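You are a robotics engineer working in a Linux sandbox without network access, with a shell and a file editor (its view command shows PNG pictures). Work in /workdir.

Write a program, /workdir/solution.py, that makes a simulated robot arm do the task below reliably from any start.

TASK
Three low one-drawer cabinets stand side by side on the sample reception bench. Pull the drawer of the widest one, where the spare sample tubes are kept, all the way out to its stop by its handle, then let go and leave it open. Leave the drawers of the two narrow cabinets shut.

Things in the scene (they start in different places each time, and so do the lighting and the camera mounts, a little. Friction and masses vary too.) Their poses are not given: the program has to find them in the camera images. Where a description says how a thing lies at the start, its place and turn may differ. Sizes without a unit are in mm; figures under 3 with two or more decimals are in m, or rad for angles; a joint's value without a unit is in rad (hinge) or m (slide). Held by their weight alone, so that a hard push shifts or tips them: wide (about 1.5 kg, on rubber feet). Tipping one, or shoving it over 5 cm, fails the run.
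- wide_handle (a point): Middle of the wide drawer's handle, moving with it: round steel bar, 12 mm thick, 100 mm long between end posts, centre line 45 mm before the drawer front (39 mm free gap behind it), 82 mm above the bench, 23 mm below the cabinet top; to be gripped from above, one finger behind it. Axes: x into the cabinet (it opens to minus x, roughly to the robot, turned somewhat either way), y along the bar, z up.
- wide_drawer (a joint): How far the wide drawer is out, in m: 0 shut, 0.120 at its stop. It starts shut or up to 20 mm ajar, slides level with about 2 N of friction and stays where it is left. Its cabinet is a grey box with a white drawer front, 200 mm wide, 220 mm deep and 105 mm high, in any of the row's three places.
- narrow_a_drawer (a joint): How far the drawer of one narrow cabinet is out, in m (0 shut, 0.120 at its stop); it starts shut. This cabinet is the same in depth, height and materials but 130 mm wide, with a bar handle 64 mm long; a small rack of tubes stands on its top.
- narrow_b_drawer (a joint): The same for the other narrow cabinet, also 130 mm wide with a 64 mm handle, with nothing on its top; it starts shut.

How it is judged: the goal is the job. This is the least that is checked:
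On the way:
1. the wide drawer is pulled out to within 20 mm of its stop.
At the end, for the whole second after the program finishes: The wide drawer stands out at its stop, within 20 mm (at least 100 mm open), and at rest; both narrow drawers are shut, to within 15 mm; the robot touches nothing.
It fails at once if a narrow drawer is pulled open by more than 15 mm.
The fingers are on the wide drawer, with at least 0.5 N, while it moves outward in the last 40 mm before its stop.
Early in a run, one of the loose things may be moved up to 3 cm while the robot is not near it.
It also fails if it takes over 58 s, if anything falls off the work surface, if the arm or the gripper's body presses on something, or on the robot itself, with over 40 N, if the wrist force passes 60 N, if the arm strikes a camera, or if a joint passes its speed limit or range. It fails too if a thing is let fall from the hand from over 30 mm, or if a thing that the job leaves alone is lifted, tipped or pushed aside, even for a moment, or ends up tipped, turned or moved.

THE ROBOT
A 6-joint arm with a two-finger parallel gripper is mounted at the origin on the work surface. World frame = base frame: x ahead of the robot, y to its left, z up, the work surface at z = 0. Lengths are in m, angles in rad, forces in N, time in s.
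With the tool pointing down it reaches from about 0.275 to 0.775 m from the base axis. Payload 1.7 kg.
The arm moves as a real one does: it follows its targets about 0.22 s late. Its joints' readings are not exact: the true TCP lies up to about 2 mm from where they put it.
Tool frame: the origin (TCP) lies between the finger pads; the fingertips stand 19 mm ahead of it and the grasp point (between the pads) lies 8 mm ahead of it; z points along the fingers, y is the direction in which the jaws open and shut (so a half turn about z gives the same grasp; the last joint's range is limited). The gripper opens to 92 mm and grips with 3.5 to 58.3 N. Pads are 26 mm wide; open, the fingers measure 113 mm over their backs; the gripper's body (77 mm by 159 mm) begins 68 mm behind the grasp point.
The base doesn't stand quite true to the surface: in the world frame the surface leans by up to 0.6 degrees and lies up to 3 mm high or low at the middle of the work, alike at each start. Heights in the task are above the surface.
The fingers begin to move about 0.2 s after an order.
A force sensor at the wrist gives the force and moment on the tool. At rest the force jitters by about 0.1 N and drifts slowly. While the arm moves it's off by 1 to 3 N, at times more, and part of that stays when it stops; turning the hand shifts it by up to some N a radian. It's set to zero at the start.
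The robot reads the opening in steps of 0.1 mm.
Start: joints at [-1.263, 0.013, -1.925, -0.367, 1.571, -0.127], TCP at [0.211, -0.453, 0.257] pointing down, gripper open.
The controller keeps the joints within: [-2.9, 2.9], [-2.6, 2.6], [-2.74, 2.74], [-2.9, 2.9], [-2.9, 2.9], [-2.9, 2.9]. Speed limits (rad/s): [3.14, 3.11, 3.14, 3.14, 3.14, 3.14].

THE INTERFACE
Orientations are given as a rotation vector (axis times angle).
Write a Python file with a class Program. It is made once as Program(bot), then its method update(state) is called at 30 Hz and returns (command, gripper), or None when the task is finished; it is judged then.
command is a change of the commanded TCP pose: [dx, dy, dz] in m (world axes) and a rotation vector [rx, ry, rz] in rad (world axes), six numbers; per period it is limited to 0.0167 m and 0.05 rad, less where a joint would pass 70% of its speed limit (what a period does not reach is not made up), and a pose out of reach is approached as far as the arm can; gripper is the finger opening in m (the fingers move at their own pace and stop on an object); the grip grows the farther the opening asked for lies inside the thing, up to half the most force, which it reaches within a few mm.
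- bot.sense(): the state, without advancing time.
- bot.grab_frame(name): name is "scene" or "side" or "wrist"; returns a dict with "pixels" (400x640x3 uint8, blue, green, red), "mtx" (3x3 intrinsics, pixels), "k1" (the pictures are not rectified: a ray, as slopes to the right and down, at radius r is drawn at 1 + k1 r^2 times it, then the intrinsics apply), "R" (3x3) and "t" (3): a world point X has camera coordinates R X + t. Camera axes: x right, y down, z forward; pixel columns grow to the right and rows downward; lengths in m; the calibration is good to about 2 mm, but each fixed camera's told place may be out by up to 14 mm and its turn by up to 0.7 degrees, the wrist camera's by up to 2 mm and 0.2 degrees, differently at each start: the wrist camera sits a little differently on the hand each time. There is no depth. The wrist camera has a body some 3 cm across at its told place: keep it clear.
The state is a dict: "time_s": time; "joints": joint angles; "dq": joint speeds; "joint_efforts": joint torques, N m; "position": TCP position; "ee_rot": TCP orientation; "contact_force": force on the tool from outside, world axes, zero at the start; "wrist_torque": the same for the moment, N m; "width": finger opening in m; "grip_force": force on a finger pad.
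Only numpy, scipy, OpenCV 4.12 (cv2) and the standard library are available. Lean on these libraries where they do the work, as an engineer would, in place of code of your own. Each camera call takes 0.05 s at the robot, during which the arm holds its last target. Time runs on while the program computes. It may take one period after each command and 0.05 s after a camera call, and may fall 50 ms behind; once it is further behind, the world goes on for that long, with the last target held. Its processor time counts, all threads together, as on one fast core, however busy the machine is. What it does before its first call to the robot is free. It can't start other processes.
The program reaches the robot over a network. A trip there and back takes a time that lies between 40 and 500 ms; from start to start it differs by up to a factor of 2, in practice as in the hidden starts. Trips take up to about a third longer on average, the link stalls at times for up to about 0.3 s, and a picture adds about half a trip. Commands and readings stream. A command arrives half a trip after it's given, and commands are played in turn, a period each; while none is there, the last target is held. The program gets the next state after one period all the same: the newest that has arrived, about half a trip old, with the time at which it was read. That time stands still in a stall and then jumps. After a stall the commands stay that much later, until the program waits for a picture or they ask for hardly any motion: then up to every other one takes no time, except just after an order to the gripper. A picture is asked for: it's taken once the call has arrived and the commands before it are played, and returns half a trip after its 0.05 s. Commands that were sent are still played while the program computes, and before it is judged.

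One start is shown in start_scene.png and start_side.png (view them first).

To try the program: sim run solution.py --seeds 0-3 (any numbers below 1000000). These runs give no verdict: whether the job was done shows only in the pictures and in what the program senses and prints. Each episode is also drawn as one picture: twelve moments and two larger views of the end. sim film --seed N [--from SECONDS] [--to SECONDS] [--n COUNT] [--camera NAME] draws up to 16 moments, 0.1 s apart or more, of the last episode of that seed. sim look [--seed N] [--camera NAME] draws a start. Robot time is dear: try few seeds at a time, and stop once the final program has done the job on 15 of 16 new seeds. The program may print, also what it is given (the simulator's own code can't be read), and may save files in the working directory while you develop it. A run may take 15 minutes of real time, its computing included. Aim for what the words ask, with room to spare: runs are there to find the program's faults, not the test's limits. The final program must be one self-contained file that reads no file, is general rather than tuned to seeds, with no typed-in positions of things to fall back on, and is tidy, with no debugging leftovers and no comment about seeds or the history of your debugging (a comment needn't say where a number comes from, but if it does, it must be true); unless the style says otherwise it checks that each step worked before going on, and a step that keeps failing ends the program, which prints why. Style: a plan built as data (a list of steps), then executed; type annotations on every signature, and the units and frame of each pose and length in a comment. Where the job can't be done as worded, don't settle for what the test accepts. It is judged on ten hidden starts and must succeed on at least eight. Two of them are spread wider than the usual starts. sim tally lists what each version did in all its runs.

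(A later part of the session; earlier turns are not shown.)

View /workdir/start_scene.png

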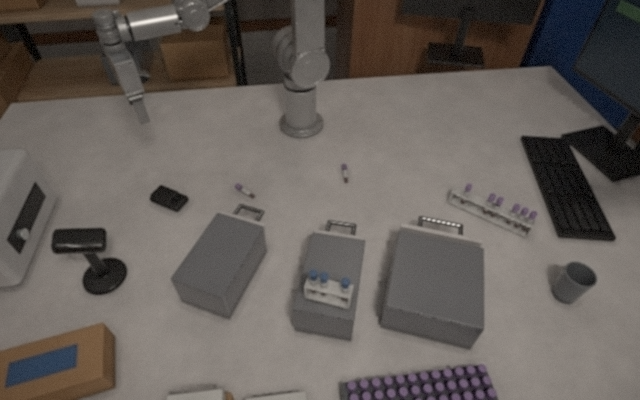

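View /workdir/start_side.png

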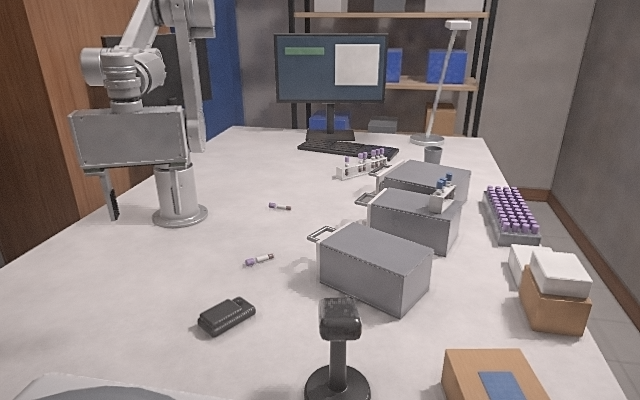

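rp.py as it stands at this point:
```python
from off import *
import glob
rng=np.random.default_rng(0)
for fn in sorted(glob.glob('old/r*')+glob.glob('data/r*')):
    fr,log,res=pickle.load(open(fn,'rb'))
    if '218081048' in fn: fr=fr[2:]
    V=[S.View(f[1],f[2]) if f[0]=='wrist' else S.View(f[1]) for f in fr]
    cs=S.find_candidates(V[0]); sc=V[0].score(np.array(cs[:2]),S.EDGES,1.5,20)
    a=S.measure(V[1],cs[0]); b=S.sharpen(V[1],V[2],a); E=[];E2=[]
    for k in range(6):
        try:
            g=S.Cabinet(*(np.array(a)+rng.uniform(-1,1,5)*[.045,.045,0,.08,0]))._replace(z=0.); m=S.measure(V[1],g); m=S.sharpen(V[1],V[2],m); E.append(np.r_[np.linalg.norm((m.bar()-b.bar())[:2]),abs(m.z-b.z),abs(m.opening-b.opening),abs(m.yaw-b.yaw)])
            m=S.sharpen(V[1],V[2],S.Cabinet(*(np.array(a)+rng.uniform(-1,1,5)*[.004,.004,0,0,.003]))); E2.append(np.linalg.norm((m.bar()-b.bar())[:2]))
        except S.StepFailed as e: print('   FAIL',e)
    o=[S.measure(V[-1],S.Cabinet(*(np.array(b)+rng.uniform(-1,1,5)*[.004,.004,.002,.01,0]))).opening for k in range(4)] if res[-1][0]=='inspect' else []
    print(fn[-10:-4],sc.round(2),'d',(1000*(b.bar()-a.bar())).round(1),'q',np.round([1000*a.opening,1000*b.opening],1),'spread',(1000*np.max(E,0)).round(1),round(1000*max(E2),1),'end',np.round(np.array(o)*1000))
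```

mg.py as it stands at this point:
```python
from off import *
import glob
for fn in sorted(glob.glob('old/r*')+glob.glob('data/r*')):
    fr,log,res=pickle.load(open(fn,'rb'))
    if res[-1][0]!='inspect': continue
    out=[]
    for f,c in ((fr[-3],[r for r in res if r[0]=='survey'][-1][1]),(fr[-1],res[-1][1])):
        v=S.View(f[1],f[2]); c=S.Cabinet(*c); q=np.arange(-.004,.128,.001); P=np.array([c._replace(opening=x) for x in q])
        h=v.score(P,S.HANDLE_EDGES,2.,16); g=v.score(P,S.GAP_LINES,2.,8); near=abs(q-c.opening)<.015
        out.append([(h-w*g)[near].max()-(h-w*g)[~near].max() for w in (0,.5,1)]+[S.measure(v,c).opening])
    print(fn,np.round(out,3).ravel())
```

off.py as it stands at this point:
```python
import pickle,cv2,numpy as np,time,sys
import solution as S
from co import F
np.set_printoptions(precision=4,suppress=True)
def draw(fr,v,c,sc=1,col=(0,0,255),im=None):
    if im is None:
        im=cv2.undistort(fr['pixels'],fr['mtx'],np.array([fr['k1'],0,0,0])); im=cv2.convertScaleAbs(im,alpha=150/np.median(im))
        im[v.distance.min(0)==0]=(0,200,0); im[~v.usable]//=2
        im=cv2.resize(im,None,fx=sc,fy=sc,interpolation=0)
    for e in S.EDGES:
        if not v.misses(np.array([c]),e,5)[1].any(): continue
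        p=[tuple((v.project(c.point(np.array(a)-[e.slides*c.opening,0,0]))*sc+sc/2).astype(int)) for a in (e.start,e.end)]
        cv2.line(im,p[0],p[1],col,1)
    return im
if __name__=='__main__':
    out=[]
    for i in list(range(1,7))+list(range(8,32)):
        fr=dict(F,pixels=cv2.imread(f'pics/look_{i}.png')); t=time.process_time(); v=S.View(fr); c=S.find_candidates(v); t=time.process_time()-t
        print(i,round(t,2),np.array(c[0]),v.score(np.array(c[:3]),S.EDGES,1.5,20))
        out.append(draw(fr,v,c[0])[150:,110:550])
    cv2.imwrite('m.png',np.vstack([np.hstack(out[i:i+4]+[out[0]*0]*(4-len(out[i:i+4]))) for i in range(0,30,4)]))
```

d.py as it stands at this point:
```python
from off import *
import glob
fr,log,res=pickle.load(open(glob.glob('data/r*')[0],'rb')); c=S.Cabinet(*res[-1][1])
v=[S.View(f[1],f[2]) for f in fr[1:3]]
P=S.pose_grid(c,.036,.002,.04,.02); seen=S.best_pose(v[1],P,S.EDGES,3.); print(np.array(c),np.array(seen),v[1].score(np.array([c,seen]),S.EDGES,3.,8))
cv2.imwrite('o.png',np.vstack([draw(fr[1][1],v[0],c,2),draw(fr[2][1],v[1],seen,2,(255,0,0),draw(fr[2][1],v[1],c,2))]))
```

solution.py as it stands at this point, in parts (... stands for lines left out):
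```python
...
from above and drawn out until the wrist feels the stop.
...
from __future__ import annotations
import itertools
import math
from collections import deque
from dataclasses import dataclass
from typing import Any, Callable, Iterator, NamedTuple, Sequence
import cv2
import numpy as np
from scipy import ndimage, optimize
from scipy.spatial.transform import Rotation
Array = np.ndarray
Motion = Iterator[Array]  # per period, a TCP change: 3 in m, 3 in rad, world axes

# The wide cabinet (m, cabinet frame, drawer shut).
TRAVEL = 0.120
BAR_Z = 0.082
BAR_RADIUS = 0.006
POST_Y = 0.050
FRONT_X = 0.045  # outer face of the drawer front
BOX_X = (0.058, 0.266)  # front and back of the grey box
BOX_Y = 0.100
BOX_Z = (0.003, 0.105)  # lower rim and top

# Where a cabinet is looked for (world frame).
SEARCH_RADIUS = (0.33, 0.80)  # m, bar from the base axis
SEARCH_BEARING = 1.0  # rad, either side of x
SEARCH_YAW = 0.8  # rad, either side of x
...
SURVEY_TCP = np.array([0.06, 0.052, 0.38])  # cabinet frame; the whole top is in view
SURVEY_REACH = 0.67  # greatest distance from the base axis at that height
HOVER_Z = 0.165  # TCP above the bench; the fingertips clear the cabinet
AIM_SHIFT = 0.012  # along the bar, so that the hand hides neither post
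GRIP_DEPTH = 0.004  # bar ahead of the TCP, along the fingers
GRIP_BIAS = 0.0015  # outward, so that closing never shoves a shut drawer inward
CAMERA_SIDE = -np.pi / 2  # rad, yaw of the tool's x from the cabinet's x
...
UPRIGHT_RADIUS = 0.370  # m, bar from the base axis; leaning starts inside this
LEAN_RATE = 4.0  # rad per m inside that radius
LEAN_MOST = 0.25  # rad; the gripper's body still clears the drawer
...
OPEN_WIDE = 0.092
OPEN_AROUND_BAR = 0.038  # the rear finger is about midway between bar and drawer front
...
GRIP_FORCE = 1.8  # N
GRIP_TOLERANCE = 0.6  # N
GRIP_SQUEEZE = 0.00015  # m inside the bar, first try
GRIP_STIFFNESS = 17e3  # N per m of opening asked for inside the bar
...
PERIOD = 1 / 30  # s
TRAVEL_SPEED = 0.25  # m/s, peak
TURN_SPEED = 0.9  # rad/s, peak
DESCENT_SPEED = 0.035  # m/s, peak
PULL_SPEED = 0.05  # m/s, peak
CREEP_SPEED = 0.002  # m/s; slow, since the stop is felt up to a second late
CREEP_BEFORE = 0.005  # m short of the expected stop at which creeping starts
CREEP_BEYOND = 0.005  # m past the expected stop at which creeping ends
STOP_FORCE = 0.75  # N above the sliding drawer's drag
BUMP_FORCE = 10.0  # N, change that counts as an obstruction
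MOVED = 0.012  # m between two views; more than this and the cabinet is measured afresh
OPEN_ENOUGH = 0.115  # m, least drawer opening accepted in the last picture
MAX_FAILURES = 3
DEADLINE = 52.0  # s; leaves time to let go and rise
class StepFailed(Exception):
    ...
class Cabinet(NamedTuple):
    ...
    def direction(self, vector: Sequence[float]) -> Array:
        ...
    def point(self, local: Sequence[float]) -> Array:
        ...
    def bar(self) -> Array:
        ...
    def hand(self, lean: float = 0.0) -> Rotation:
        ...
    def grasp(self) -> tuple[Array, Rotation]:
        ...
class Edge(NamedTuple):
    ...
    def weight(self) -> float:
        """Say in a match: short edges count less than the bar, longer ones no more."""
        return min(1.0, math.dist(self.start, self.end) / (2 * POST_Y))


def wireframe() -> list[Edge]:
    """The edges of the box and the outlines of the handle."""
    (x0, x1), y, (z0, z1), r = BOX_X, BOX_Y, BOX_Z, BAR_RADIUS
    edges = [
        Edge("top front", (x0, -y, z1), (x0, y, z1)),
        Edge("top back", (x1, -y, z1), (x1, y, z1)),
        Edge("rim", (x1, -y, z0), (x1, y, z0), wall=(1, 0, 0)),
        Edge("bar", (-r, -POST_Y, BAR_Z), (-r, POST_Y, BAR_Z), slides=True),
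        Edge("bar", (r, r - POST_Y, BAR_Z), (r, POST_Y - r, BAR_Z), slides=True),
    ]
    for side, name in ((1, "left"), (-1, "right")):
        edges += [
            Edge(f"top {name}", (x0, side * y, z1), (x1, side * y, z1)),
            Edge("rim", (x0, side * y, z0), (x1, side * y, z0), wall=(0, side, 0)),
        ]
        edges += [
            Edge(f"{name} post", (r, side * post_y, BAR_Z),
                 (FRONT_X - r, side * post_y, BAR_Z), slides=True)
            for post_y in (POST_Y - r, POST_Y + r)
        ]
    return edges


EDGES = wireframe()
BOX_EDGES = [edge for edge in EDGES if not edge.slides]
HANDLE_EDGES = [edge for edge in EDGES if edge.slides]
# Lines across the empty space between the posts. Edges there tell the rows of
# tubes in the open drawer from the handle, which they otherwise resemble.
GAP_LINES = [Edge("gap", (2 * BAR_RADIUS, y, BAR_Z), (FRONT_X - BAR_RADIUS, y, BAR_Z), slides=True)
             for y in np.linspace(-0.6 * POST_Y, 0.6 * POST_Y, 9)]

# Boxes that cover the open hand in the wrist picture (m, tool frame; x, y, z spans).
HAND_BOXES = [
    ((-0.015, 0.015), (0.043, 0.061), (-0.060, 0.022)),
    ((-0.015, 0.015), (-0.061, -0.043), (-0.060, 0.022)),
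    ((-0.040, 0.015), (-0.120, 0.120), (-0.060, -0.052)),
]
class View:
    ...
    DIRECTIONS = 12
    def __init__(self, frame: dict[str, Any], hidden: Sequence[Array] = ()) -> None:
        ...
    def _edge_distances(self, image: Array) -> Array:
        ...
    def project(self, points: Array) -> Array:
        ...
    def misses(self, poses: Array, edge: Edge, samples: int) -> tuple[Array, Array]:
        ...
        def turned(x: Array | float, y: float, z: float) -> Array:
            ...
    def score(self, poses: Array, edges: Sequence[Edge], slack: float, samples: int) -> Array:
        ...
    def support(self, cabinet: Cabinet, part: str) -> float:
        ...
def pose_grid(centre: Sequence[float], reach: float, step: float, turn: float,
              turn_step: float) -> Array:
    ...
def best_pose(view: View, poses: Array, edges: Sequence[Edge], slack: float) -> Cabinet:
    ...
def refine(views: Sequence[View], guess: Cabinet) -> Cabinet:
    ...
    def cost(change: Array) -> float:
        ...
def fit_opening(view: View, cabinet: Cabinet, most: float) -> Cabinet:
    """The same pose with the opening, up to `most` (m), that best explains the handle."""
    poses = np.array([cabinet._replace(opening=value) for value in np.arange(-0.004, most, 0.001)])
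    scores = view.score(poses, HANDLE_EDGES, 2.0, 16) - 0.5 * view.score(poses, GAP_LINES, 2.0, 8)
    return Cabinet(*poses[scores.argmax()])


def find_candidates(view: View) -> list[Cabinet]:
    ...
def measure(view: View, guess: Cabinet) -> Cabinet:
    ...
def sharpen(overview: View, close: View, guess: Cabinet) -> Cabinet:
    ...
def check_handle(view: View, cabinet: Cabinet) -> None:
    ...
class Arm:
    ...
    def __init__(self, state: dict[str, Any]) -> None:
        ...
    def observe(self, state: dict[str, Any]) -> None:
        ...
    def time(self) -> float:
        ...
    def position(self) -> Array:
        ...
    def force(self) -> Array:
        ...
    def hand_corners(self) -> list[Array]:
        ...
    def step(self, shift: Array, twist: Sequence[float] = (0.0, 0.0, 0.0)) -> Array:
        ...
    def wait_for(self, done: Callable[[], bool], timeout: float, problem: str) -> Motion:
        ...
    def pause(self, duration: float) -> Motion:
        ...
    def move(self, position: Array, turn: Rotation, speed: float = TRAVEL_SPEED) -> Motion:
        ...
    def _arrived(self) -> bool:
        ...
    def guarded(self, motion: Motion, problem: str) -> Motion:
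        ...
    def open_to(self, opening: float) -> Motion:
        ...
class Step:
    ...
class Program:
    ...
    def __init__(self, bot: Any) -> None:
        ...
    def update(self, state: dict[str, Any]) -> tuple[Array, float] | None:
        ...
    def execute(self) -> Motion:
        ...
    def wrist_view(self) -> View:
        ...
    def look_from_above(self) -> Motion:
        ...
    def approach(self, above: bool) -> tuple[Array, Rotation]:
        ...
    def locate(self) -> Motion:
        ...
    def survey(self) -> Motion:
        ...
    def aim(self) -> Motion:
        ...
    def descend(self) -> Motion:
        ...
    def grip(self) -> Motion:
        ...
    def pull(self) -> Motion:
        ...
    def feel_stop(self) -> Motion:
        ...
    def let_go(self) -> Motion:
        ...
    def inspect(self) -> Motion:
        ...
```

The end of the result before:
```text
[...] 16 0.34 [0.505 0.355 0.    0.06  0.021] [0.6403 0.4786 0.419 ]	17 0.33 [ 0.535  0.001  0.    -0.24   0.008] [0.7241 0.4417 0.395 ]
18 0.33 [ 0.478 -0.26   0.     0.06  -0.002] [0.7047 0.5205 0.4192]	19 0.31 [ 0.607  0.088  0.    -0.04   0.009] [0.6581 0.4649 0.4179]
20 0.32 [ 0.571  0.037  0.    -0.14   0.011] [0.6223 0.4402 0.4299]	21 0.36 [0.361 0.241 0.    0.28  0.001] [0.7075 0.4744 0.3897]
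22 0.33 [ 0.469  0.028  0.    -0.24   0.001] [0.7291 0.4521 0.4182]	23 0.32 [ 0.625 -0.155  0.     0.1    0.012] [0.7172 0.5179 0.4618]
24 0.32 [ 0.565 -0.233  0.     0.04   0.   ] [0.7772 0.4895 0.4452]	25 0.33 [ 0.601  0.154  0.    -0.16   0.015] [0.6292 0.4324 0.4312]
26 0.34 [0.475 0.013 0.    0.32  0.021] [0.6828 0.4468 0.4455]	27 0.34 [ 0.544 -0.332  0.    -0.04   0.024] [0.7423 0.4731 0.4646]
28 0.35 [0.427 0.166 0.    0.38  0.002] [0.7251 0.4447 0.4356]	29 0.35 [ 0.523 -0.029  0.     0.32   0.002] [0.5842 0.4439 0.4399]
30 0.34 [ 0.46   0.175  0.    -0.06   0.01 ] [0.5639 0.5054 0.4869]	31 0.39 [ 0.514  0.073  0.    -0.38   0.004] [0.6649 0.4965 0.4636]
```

```bash
cd /workdir; cp solution.py prev.py; python3 - <<'E'
s=open('solution.py').read()
def rep(a,b):
    global s
    assert s.count(a)==1,a
    s=s.replace(a,b)
rep('''FRONT_X = 0.045  # outer face of the drawer front
''','''FRONT_X = (0.045, 0.056)  # outer and inner face of the drawer front
FRONT_Y = 0.097
FRONT_Z = 0.103  # its top
''')
s=s.replace('FRONT_X - r','FRONT_X[0] - r')
rep('''GAP_LINES = [Edge("gap", (2 * BAR_RADIUS, y, BAR_Z), (FRONT_X - BAR_RADIUS, y, BAR_Z), slides=True)
''','''GAP_LINES = [Edge("gap", (2 * BAR_RADIUS, y, BAR_Z), (FRONT_X[0] - BAR_RADIUS, y, BAR_Z), True)
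''')
rep('''    for side, name in''','''    edges += [Edge("drawer front", (x, -FRONT_Y, FRONT_Z), (x, FRONT_Y, FRONT_Z), slides=True)
              for x in FRONT_X]
    for side, name in''')
rep('The edges of the box and the outlines of the handle.','The edges of the box and the drawer front, and the outlines of the handle.')
s=s.replace('HANDLE_EDGES','DRAWER_EDGES').replace('best explains the handle','best explains the drawer')
open('solution.py','w').write(s)
E
sed -i 's/HANDLE_EDGES/DRAWER_EDGES/g' mg.py; OMP_NUM_THREADS=1 python3 rp.py; python3 mg.py;  OMP_NUM_THREADS=1 python3 off.py | cut -c1-70 | paste - -
cat > d.py <<'E'
from off import *
import glob
o=[]
for k in ('407101','296587','014630'):
    fr,log,res=pickle.load(open((glob.glob(f'data/r*{k}*')+glob.glob(f'old/r*{k}*'))[0],'rb')); v=[S.View(f[1],f[2]) for f in fr[1:3]]
    a=S.measure(v[0],S.Cabinet(*res[0][1])); b=S.sharpen(*v,a)
    o.append(np.hstack([draw(fr[1][1],v[0],a,3)[:700,700:1300],draw(fr[2][1],v[1],b,2)[:700,300:900]]))
cv2.imwrite('o.png',np.vstack(o))
E
python3 d.py
```

View /workdir/o.png

```text
407101 [0.63 0.46] d [-0.4 -0.5 -0.8] q [13.4 13.9] spread [0.2 0.8 0.5 7.9] 1.9 end []
774409 [0.69 0.43] d [-0.6  0.1 -0.5] q [12.8 13.5] spread [0.1 0.3 0.2 1.6] 0.3 end [119. 120. 119. 120.]
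779566 [0.72 0.43] d [-0.7  0.3 -2.8] q [7.2 7.8] spread [0.2 0.1 0.9 1.8] 0.3 end []
875960 [0.72 0.43] d [-0.7  0.3 -2.8] q [7.2 7.8] spread [0.1 0.2 1.4 1.2] 0.1 end [118. 119. 119. 118.]
014630 [0.62 0.48] d [0.  0.8 2. ] q [15.7 15.6] spread [0.5 0.2 0.3 0.5] 1.2 end [119. 119. 119. 119.]
016055 [0.68 0.41] d [-0.1  1.5 -2.4] q [4.8 5.2] spread [0.1 0.2 0.2 0.5] 0.4 end [119. 119. 119. 119.]
016490 [0.7  0.46] d [-1.5  0.9  0.4] q [18.8 19.7] spread [0.8 1.2 0.7 1.1] 0.2 end [119. 119. 119. 119.]
017359 [0.74 0.46] d [-0.9  1.1 -0.7] q [12.4 13.2] spread [0.1 0.3 0.3 0.8] 0.1 end [120. 118. 118. 118.]
081048 [0.65 0.47] d [-0.  -0.2  2. ] q [15.6 15.8] spread [0.1 0.2 0.2 0.7] 0.1 end [119. 119. 120. 119.]
126206 [0.72 0.45] d [ 0.4  0.3 -0. ] q [1.6 1.2] spread [0.5 0.4 0.2 0.5] 2.9 end [119. 120. 119. 119.]
127402 [0.72 0.41] d [0.6 0.4 0.2] q [9.6 9.1] spread [0.2 0.5 0.2 1.1] 0.8 end [119. 120. 120. 120.]
130058 [0.74 0.44] d [-0.4  0.8  1.3] q [6.1 6.6] spread [0.5 0.3 0.2 1. ] 0.5 end [118. 119. 119. 119.]
130868 [0.71 0.47] d [-0.6  0.5  0.4] q [2.7 3.2] spread [0.5 0.2 0.1 1.4] 0.5 end [118. 120. 119. 119.]
296587 [0.64 0.46] d [-0.4  0.3  0.9] q [13.6 13.9] spread [0.2 0.4 0.4 1.2] 0.2 end [118. 118. 118. 118.]
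296604 [0.67 0.43] d [-0.8  1.   2.1] q [5.3 4.6] spread [0.2 0.7 0.7 1.4] 0.4 end [118. 120. 119. 119.]
old/r217774409.pkl [0.316 0.387 0.404 0.119 0.265 0.402 0.418 0.12 ]
old/r217875960.pkl [0.662 0.661 0.661 0.007 0.333 0.471 0.47  0.118]
old/r218014630.pkl [0.321 0.307 0.292 0.015 0.254 0.333 0.333 0.119]
old/r218016055.pkl [0.62  0.612 0.605 0.005 0.291 0.409 0.444 0.119]
old/r218016490.pkl [0.349 0.351 0.354 0.019 0.291 0.383 0.384 0.119]
old/r218017359.pkl [0.425 0.44  0.455 0.012 0.29  0.341 0.277 0.118]
old/r218081048.pkl [0.336 0.335 0.334 0.016 0.289 0.377 0.378 0.12 ]
old/r218126206.pkl [0.527 0.527 0.526 0.002 0.284 0.373 0.34  0.119]
old/r218127402.pkl [0.509 0.508 0.507 0.01  0.291 0.444 0.443 0.119]
old/r218130058.pkl [0.572 0.566 0.56  0.006 0.298 0.442 0.446 0.119]
old/r218130868.pkl [0.446 0.463 0.481 0.003 0.383 0.395 0.33  0.119]
old/r218296587.pkl [0.283 0.283 0.283 0.014 0.235 0.288 0.283 0.118]
old/r218296604.pkl [0.58  0.568 0.557 0.005 0.329 0.467 0.483 0.119]
1 0.36 [ 0.544 -0.254  0.     0.06  -0.001] [0.6876 0.4482 0.4387]	2 0.32 [0.457 0.115 0.    0.32  0.009] [0.6738 0.4963 0.4291]
3 0.3 [ 0.469  0.097  0.    -0.4    0.014] [0.6957 0.4429 0.4007]	4 0.31 [ 0.463  0.34   0.    -0.04   0.018] [0.6097 0.477  0.4617]
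5 0.33 [ 0.625  0.013  0.    -0.14   0.015] [0.743  0.4747 0.4569]	6 0.32 [ 0.553 -0.149  0.     0.14   0.012] [0.6478 0.4712 0.4248]
8 0.32 [ 0.601 -0.275  0.    -0.02   0.013] [0.7023 0.4323 0.4298]	9 0.32 [ 0.61  -0.338  0.     0.06   0.024] [0.5483 0.4424 0.4157]
10 0.32 [ 0.469  0.007  0.    -0.04   0.002] [0.672  0.4042 0.3781]	11 0.34 [ 0.394 -0.188  0.    -0.14   0.   ] [0.6441 0.4229 0.3967]
12 0.34 [ 0.448 -0.098  0.    -0.32   0.015] [0.5406 0.4342 0.4009]	13 0.33 [ 0.442  0.094  0.    -0.08   0.014] [0.6717 0.4861 0.4336]
14 0.34 [ 0.526 -0.323  0.    -0.14   0.014] [0.6583 0.4834 0.426 ]	15 0.35 [ 0.577 -0.275  0.    -0.12  -0.003] [0.6535 0.4187 0.3943]
16 0.33 [0.505 0.355 0.    0.06  0.019] [0.6564 0.4448 0.4138]	17 0.32 [ 0.535  0.001  0.    -0.24   0.   ] [0.7127 0.4404 0.4125]
18 0.3 [ 0.478 -0.26   0.     0.06  -0.002] [0.6717 0.5014 0.4104]	19 0.31 [ 0.607  0.088  0.    -0.04   0.009] [0.6347 0.4467 0.4108]
20 0.32 [ 0.571  0.037  0.    -0.14   0.011] [0.6146 0.4327 0.424 ]	21 0.3 [0.361 0.241 0.    0.28  0.   ] [0.6999 0.4506 0.3864]
22 0.31 [ 0.469  0.028  0.    -0.24   0.001] [0.7416 0.436  0.4101]	23 0.32 [ 0.625 -0.155  0.     0.1    0.004] [0.6421 0.5144 0.4181]
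24 0.32 [ 0.565 -0.233  0.     0.04   0.   ] [0.7534 0.4873 0.4533]	25 0.31 [ 0.601  0.154  0.    -0.16   0.007] [0.6412 0.4378 0.4318]
26 0.31 [0.475 0.004 0.    0.36  0.009] [0.6677 0.4597 0.4392]	27 0.32 [ 0.544 -0.332  0.    -0.04   0.016] [0.7158 0.4861 0.4688]
28 0.32 [0.427 0.166 0.    0.38  0.002] [0.6953 0.4503 0.4359]	29 0.33 [ 0.523 -0.029  0.     0.32  -0.004] [0.6011 0.4651 0.4588]
30 0.32 [ 0.46   0.175  0.    -0.06   0.004] [0.6093 0.5056 0.4871]	31 0.31 [ 0.514  0.073  0.    -0.38   0.003] [0.6585 0.4831 0.4666]
```

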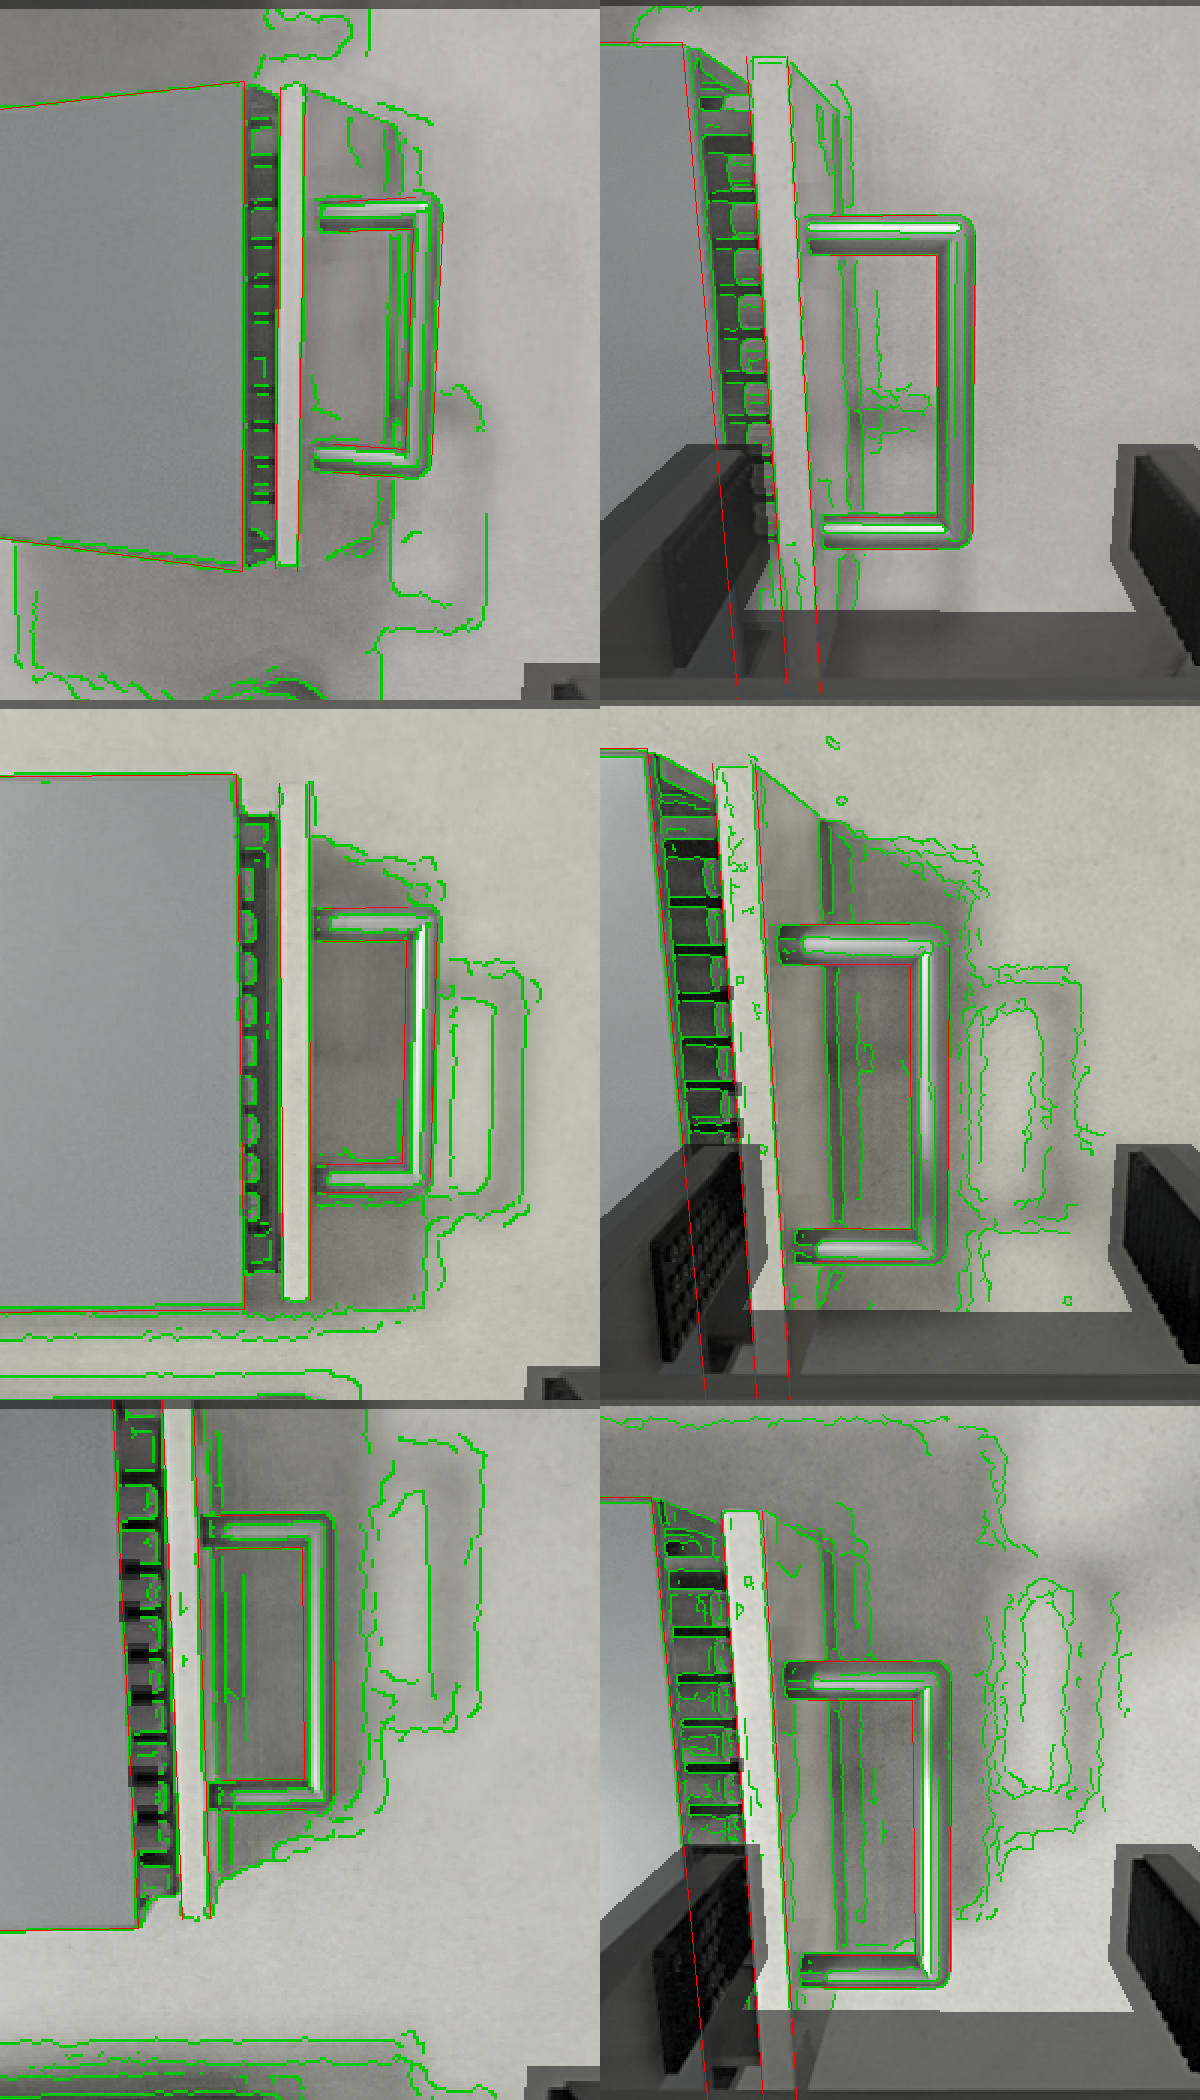

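```bash
cd /workdir; sed -i 's/BOX_X = (0.058, 0.266)/BOX_X = (0.057, 0.265)/; s/"""Say in a match: short edges count less than the bar, longer ones no more."""/"""Weight in a match: short edges count less than the bar, longer ones the same."""/' solution.py; OMP_NUM_THREADS=1 python3 rp.py | cut -c1-130; sim run solution.py --seeds 305,400,401,402,403,404,405,406,407 | grep -v -e printed -e drawn
```

```text
407101 [0.62 0.44] d [-0.7 -0.4 -0.5] q [14.5 15.4] spread [0.4 1.  0.9 5.4] 0.6 end []
774409 [0.69 0.45] d [-0.3 -0.1 -1.4] q [13.8 14.4] spread [0.3 1.  0.5 4.5] 0.6 end [121. 121. 121. 121.]
779566 [0.71 0.45] d [-0.7  0.2 -2.4] q [8.2 9.6] spread [0.1 0.1 0.7 1.2] 0.3 end []
875960 [0.71 0.45] d [-0.7  0.2 -2.4] q [8.2 9.6] spread [0.1 0.1 0.5 1.3] 0.1 end [119. 119. 121. 119.]
014630 [0.63 0.48] d [0.  0.9 0.6] q [16.  16.4] spread [0.5 0.2 0.3 0.3] 1.0 end [120. 120. 120. 120.]
016055 [0.67 0.43] d [-0.   1.5 -2.6] q [5.9 6.3] spread [0.1 0.1 0.4 0.6] 0.4 end [120. 120. 120. 120.]
016490 [0.71 0.47] d [-1.4  1.   0.7] q [20.  20.7] spread [0.6 0.8 0.6 1. ] 0.2 end [120. 120. 121. 120.]
017359 [0.74 0.45] d [-1.   1.  -1.1] q [13.2 14.3] spread [0.6 0.7 0.3 0.9] 0.1 end [121. 119. 119. 119.]
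081048 [0.62 0.48] d [ 0.  -0.3  1.7] q [16.7 16.7] spread [0.1 0.2 0.4 0.7] 0.6 end [120. 120. 121. 120.]
126206 [0.72 0.45] d [ 0.3  0.3 -0.3] q [2.3 2.2] spread [0.6 0.3 0.4 0.3] 0.5 end [120. 121. 120. 120.]
127402 [0.74 0.41] d [ 0.5  0.3 -0.2] q [10.5 10.1] spread [0.2 0.3 0.3 1.3] 0.7 end [120. 120. 120. 121.]
130058 [0.74 0.43] d [-0.3  0.9  1.4] q [6.9 7.7] spread [0.5 0.3 0.8 1. ] 0.6 end [120. 120. 120. 120.]
130868 [0.7  0.53] d [-0.5  0.2 -0. ] q [3.7 4.2] spread [0.5 0.2 0.2 1.1] 0.4 end [120. 120. 120. 120.]
296587 [0.65 0.48] d [-0.5  0.2  1.4] q [14.6 15. ] spread [0.2 0.5 0.4 1.4] 0.4 end [119. 119. 119. 119.]
296604 [0.67 0.44] d [-0.8  1.   2.1] q [6.2 5.6] spread [0.1 0.2 0.1 1. ] 0.7 end [119. 121. 120. 120.]
seed 305: ran (33.11 s, 0.67 s of it while the program computed)
  peaks (forces smoothed over 0.04 s; joint_speed as a share of its limit): {'wrist_N': 5.21, 'joint_speed': 0.3}
    The wide drawer is 118 mm open; its cabinet moved 3 mm.
seed 400: ran (32.36 s, 0.81 s of it while the program computed)
  peaks (forces smoothed over 0.04 s; joint_speed as a share of its limit): {'wrist_N': 5.74, 'joint_speed': 0.31}
    The wide drawer is 119 mm open; its cabinet moved 2 mm.
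seed 401: ran (31.77 s, 0.8 s of it while the program computed)
  peaks (forces smoothed over 0.04 s; joint_speed as a share of its limit): {'wrist_N': 5.48, 'joint_speed': 0.32}
    The wide drawer is 120 mm open; its cabinet moved 2 mm.
seed 402: ran (30.28 s, 0.77 s of it while the program computed)
  peaks (forces smoothed over 0.04 s; joint_speed as a share of its limit): {'wrist_N': 5.82, 'joint_speed': 0.31}
    The wide drawer is 119 mm open; its cabinet moved 1 mm.
seed 403: ran (31.72 s, 0.73 s of it while the program computed)
  peaks (forces smoothed over 0.04 s; joint_speed as a share of its limit): {'wrist_N': 6.67, 'joint_speed': 0.3}
    The wide drawer is 120 mm open; its cabinet moved 2 mm.
seed 404: ran (29.08 s, 0.69 s of it while the program computed)
  peaks (forces smoothed over 0.04 s; joint_speed as a share of its limit): {'wrist_N': 5.88, 'joint_speed': 0.26}
    The wide drawer is 120 mm open; its cabinet moved 1 mm.
seed 405: ran (30.5 s, 0.8 s of it while the program computed)
  peaks (forces smoothed over 0.04 s; joint_speed as a share of its limit): {'wrist_N': 6.09, 'joint_speed': 0.32}
    The wide drawer is 120 mm open; its cabinet moved 1 mm.
seed 406: ran (29.19 s, 0.69 s of it while the program computed)
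  peaks (forces smoothed over 0.04 s; joint_speed as a share of its limit): {'wrist_N': 5.35, 'joint_speed': 0.26}
    The wide drawer is 121 mm open; its cabinet moved 2 mm.
seed 407: ran (29.55 s, 0.67 s of it while the program computed)
  peaks (forces smoothed over 0.04 s; joint_speed as a share of its limit): {'wrist_N': 6.78, 'joint_speed': 0.28}
    The wide drawer is 119 mm open; its cabinet moved 1 mm.
9 run
```

```bash
cd /workdir; sim run solution.py --seeds 408-415 | grep -v -e printed -e drawn; sim tally; python3 - <<'E'
import cv2,glob,os,numpy as np
o=[]
for s in range(400,416):
    im=cv2.imread(max(glob.glob(f'pics/film_*_{s}.png'),key=os.path.getmtime))
    o.append(np.hstack([im[:225,:300],im[450:675,900:],cv2.resize(im[675:,600:],(300,225),interpolation=cv2.INTER_AREA)]))
cv2.imwrite('m.png',np.vstack([np.hstack(o[i:i+2]) for i in range(0,16,2)]))
E
```

View /workdir/m.png

```text
seed 408: ran (31.31 s, 0.86 s of it while the program computed)
  peaks (forces smoothed over 0.04 s; joint_speed as a share of its limit): {'wrist_N': 6.61, 'joint_speed': 0.32}
    The wide drawer is 119 mm open; its cabinet moved 1 mm.
seed 409: ran (31.33 s, 0.8 s of it while the program computed)
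  peaks (forces smoothed over 0.04 s; joint_speed as a share of its limit): {'wrist_N': 5.5, 'joint_speed': 0.33}
    The wide drawer is 119 mm open; its cabinet moved 2 mm.
seed 410: ran (28.73 s, 0.75 s of it while the program computed)
  peaks (forces smoothed over 0.04 s; joint_speed as a share of its limit): {'wrist_N': 5.9, 'joint_speed': 0.26}
    The wide drawer is 119 mm open; its cabinet moved 1 mm.
seed 411: ran (33.69 s, 0.76 s of it while the program computed)
  peaks (forces smoothed over 0.04 s; joint_speed as a share of its limit): {'wrist_N': 5.58, 'joint_speed': 0.29}
    The wide drawer is 121 mm open; its cabinet moved 3 mm.
seed 412: ran (32.81 s, 0.76 s of it while the program computed)
  peaks (forces smoothed over 0.04 s; joint_speed as a share of its limit): {'wrist_N': 5.98, 'joint_speed': 0.31}
    The wide drawer is 121 mm open; its cabinet moved 1 mm.
seed 413: ran (35.32 s, 0.82 s of it while the program computed)
  peaks (forces smoothed over 0.04 s; joint_speed as a share of its limit): {'wrist_N': 5.55, 'joint_speed': 0.27}
    The wide drawer is 119 mm open; its cabinet moved 2 mm.
seed 414: ran (33.02 s, 0.79 s of it while the program computed)
  peaks (forces smoothed over 0.04 s; joint_speed as a share of its limit): {'wrist_N': 5.19, 'joint_speed': 0.3}
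    The wide drawer is 120 mm open; its cabinet moved 2 mm.
seed 415: ran (29.65 s, 0.72 s of it while the program computed)
  peaks (forces smoothed over 0.04 s; joint_speed as a share of its limit): {'wrist_N': 5.59, 'joint_speed': 0.3}
    The wide drawer is 120 mm open; its cabinet moved 1 mm.
8 run
version 1, probe.py: 1 runs, on seeds 0; peak wrist force 0 N, highest fall 0 mm, largest shift of a thing to be left alone 0 mm
version 2, probe.py: 1 runs, on seeds 0; peak wrist force 1 N, highest fall 0 mm, largest shift of a thing to be left alone 0 mm
version 3, dbg.py: 2 runs, on seeds 1-2; peak wrist force 10 N, highest fall 0 mm, largest shift of a thing to be left alone 0 mm
version 4, dbg.py: 1 runs, on seeds 1; peak wrist force 6 N, highest fall 0 mm, largest shift of a thing to be left alone 0 mm
version 5, dbg.py: 4 runs, on seeds 7,9,14,19; peak wrist force 6 N, highest fall 0 mm, largest shift of a thing to be left alone 0 mm
version 6, dbg.py: 1 runs, on seeds 7; peak wrist force 6 N, highest fall 0 mm, largest shift of a thing to be left alone 0 mm
version 7, dbg.py: 4 runs, on seeds 100-103; peak wrist force 8 N, highest fall 0 mm, largest shift of a thing to be left alone 0 mm
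version 8, solution.py: 8 runs, on seeds 200-207; peak wrist force 7 N, highest fall 0 mm, largest shift of a thing to be left alone 0 mm
version 9, dbg.py: 2 runs, on seeds 201,207; peak wrist force 6 N, highest fall 0 mm, largest shift of a thing to be left alone 0 mm
version 10, solution.py: 8 runs, on seeds 300-307; peak wrist force 7 N, highest fall 0 mm, largest shift of a thing to be left alone 0 mm
version 11, dbg.py: 1 runs, on seeds 305; peak wrist force 1 N, highest fall 0 mm, largest shift of a thing to be left alone 0 mm
version 12, solution.py as it stands: 17 runs, on seeds 305,400-415; peak wrist force 7 N, highest fall 0 mm, largest shift of a thing to be left alone 0 mm
```

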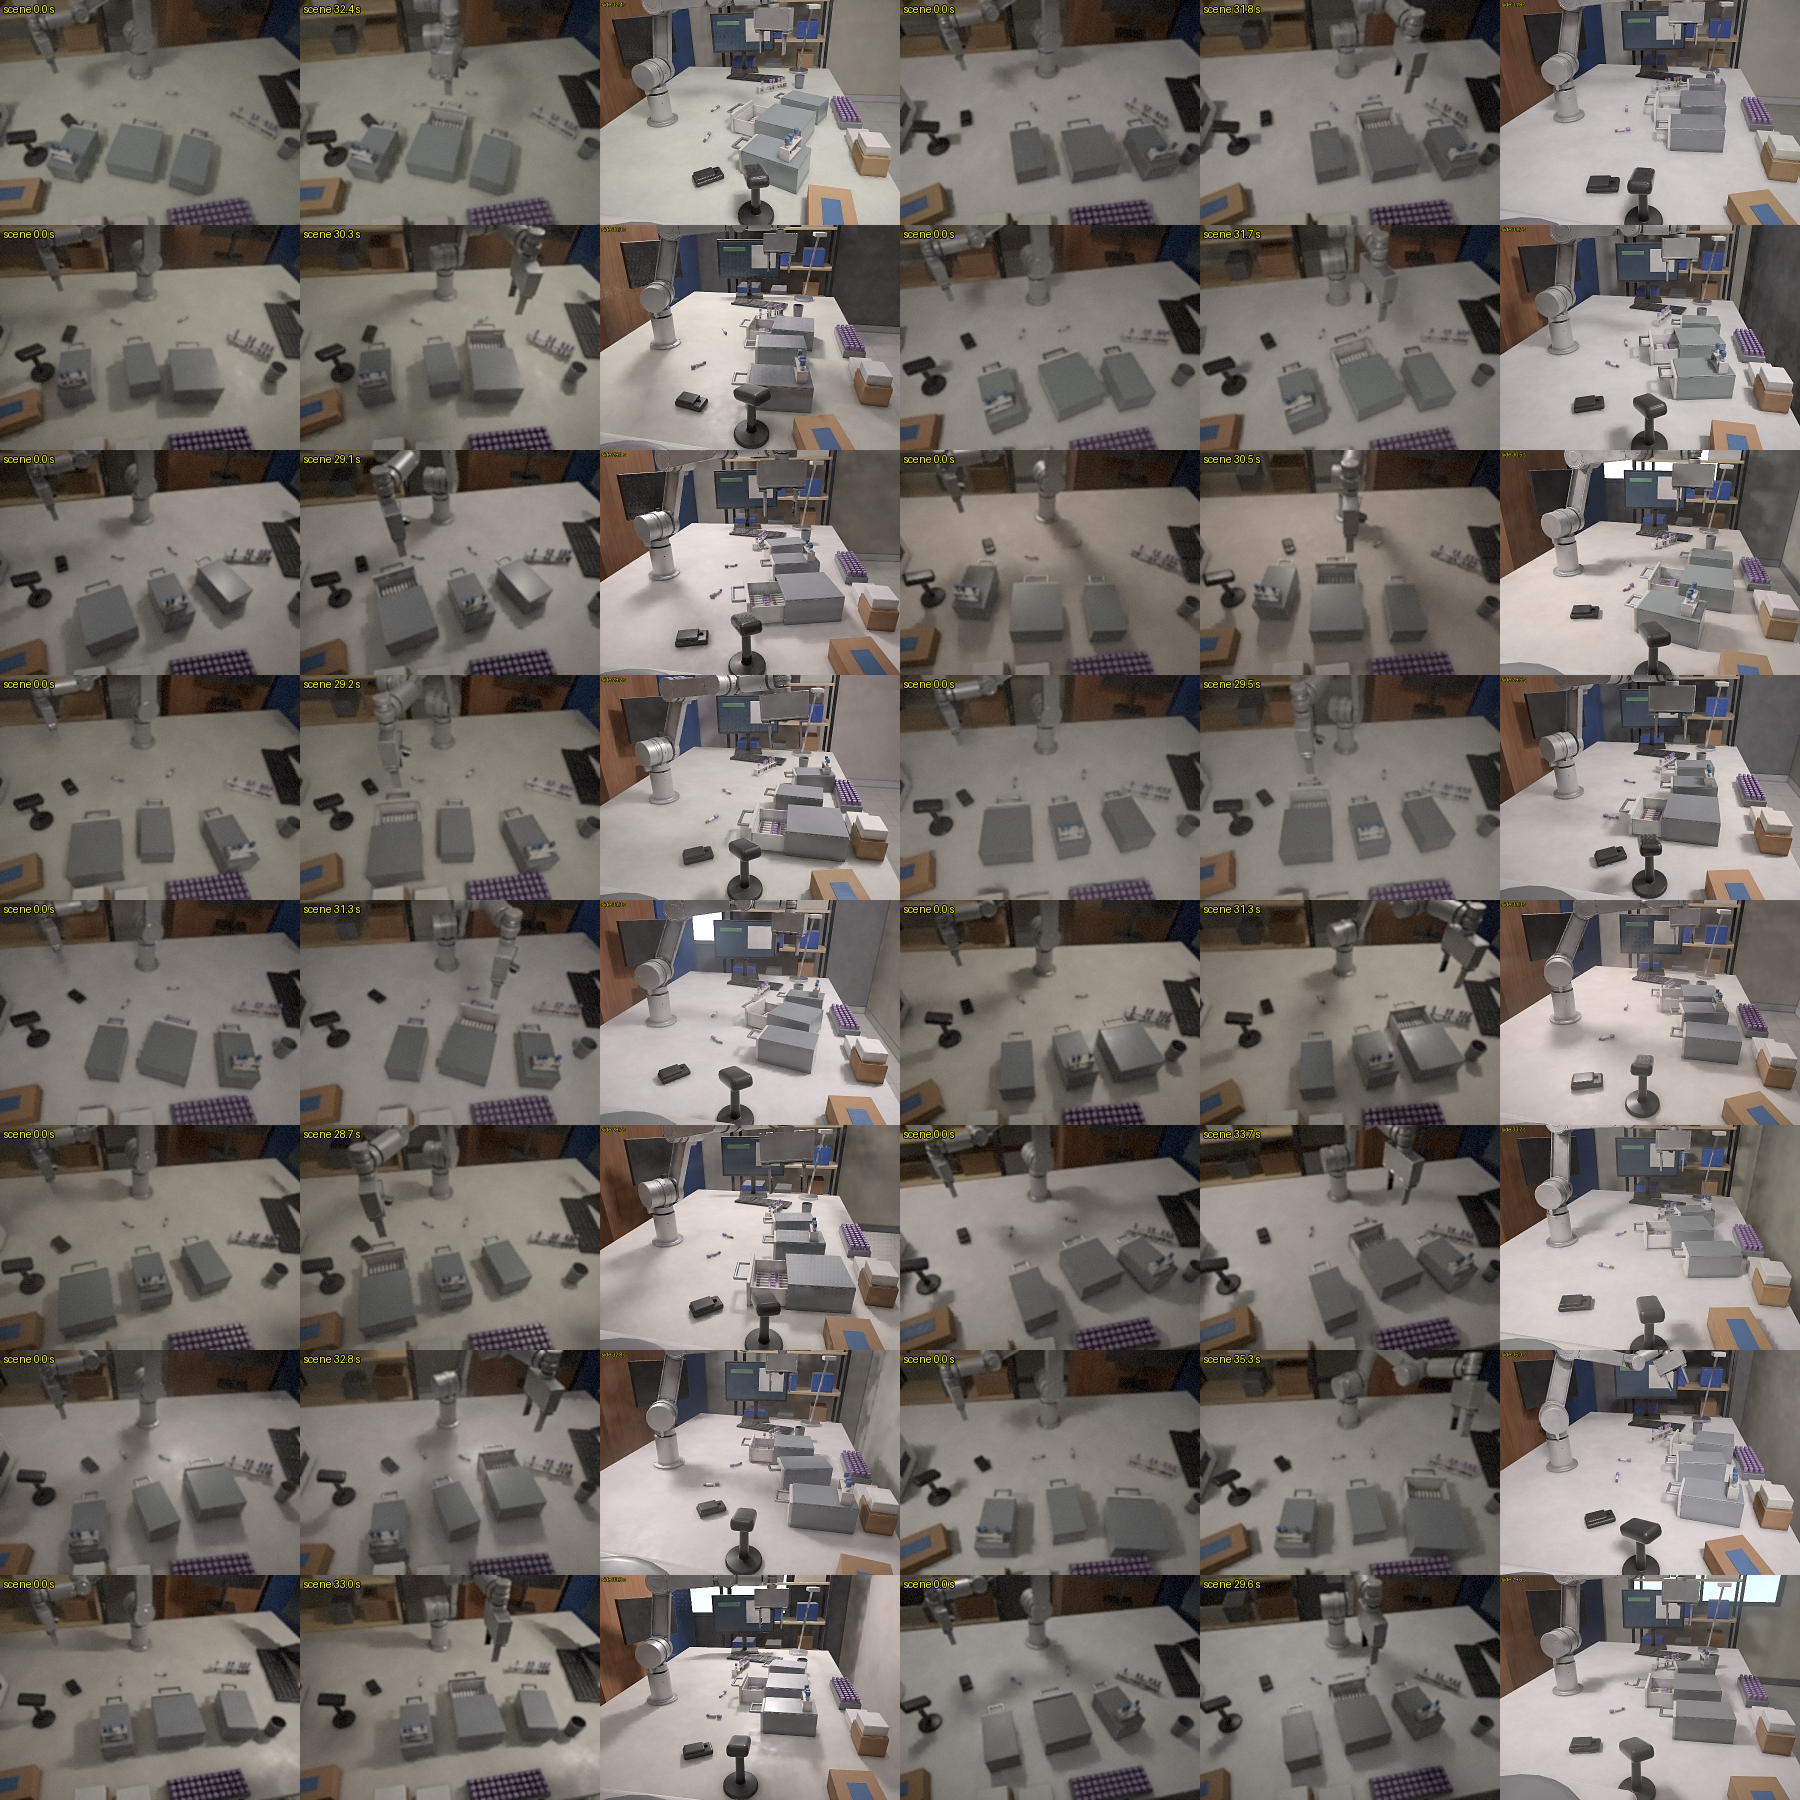

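```bash
cd /workdir; python3 - <<'E'
import ast
t=ast.parse(open('solution.py').read())
print([n.name for n in ast.walk(t) if isinstance(n,ast.FunctionDef) and (n.returns is None or any(a.annotation is None and a.arg!='self' for a in n.args.args))])
E
grep -niE 'seed|debug|pickle|open\(' solution.py; mkdir -p dev; mv co.py d.py dbg.py kin.py meas.py mg.py neg.py off.py ov.py pl.py prev.py probe.py rp.py sn.py tail.py m.png o.png data old dev/; rm -rf __pycache__; ls; sim tally | tail -1
```

```text
[]
dev
pics
solution.py
start_scene.png
start_side.png
version 12, solution.py as it stands: 17 runs, on seeds 305,400-415; peak wrist force 7 N, highest fall 0 mm, largest shift of a thing to be left alone 0 mm
```

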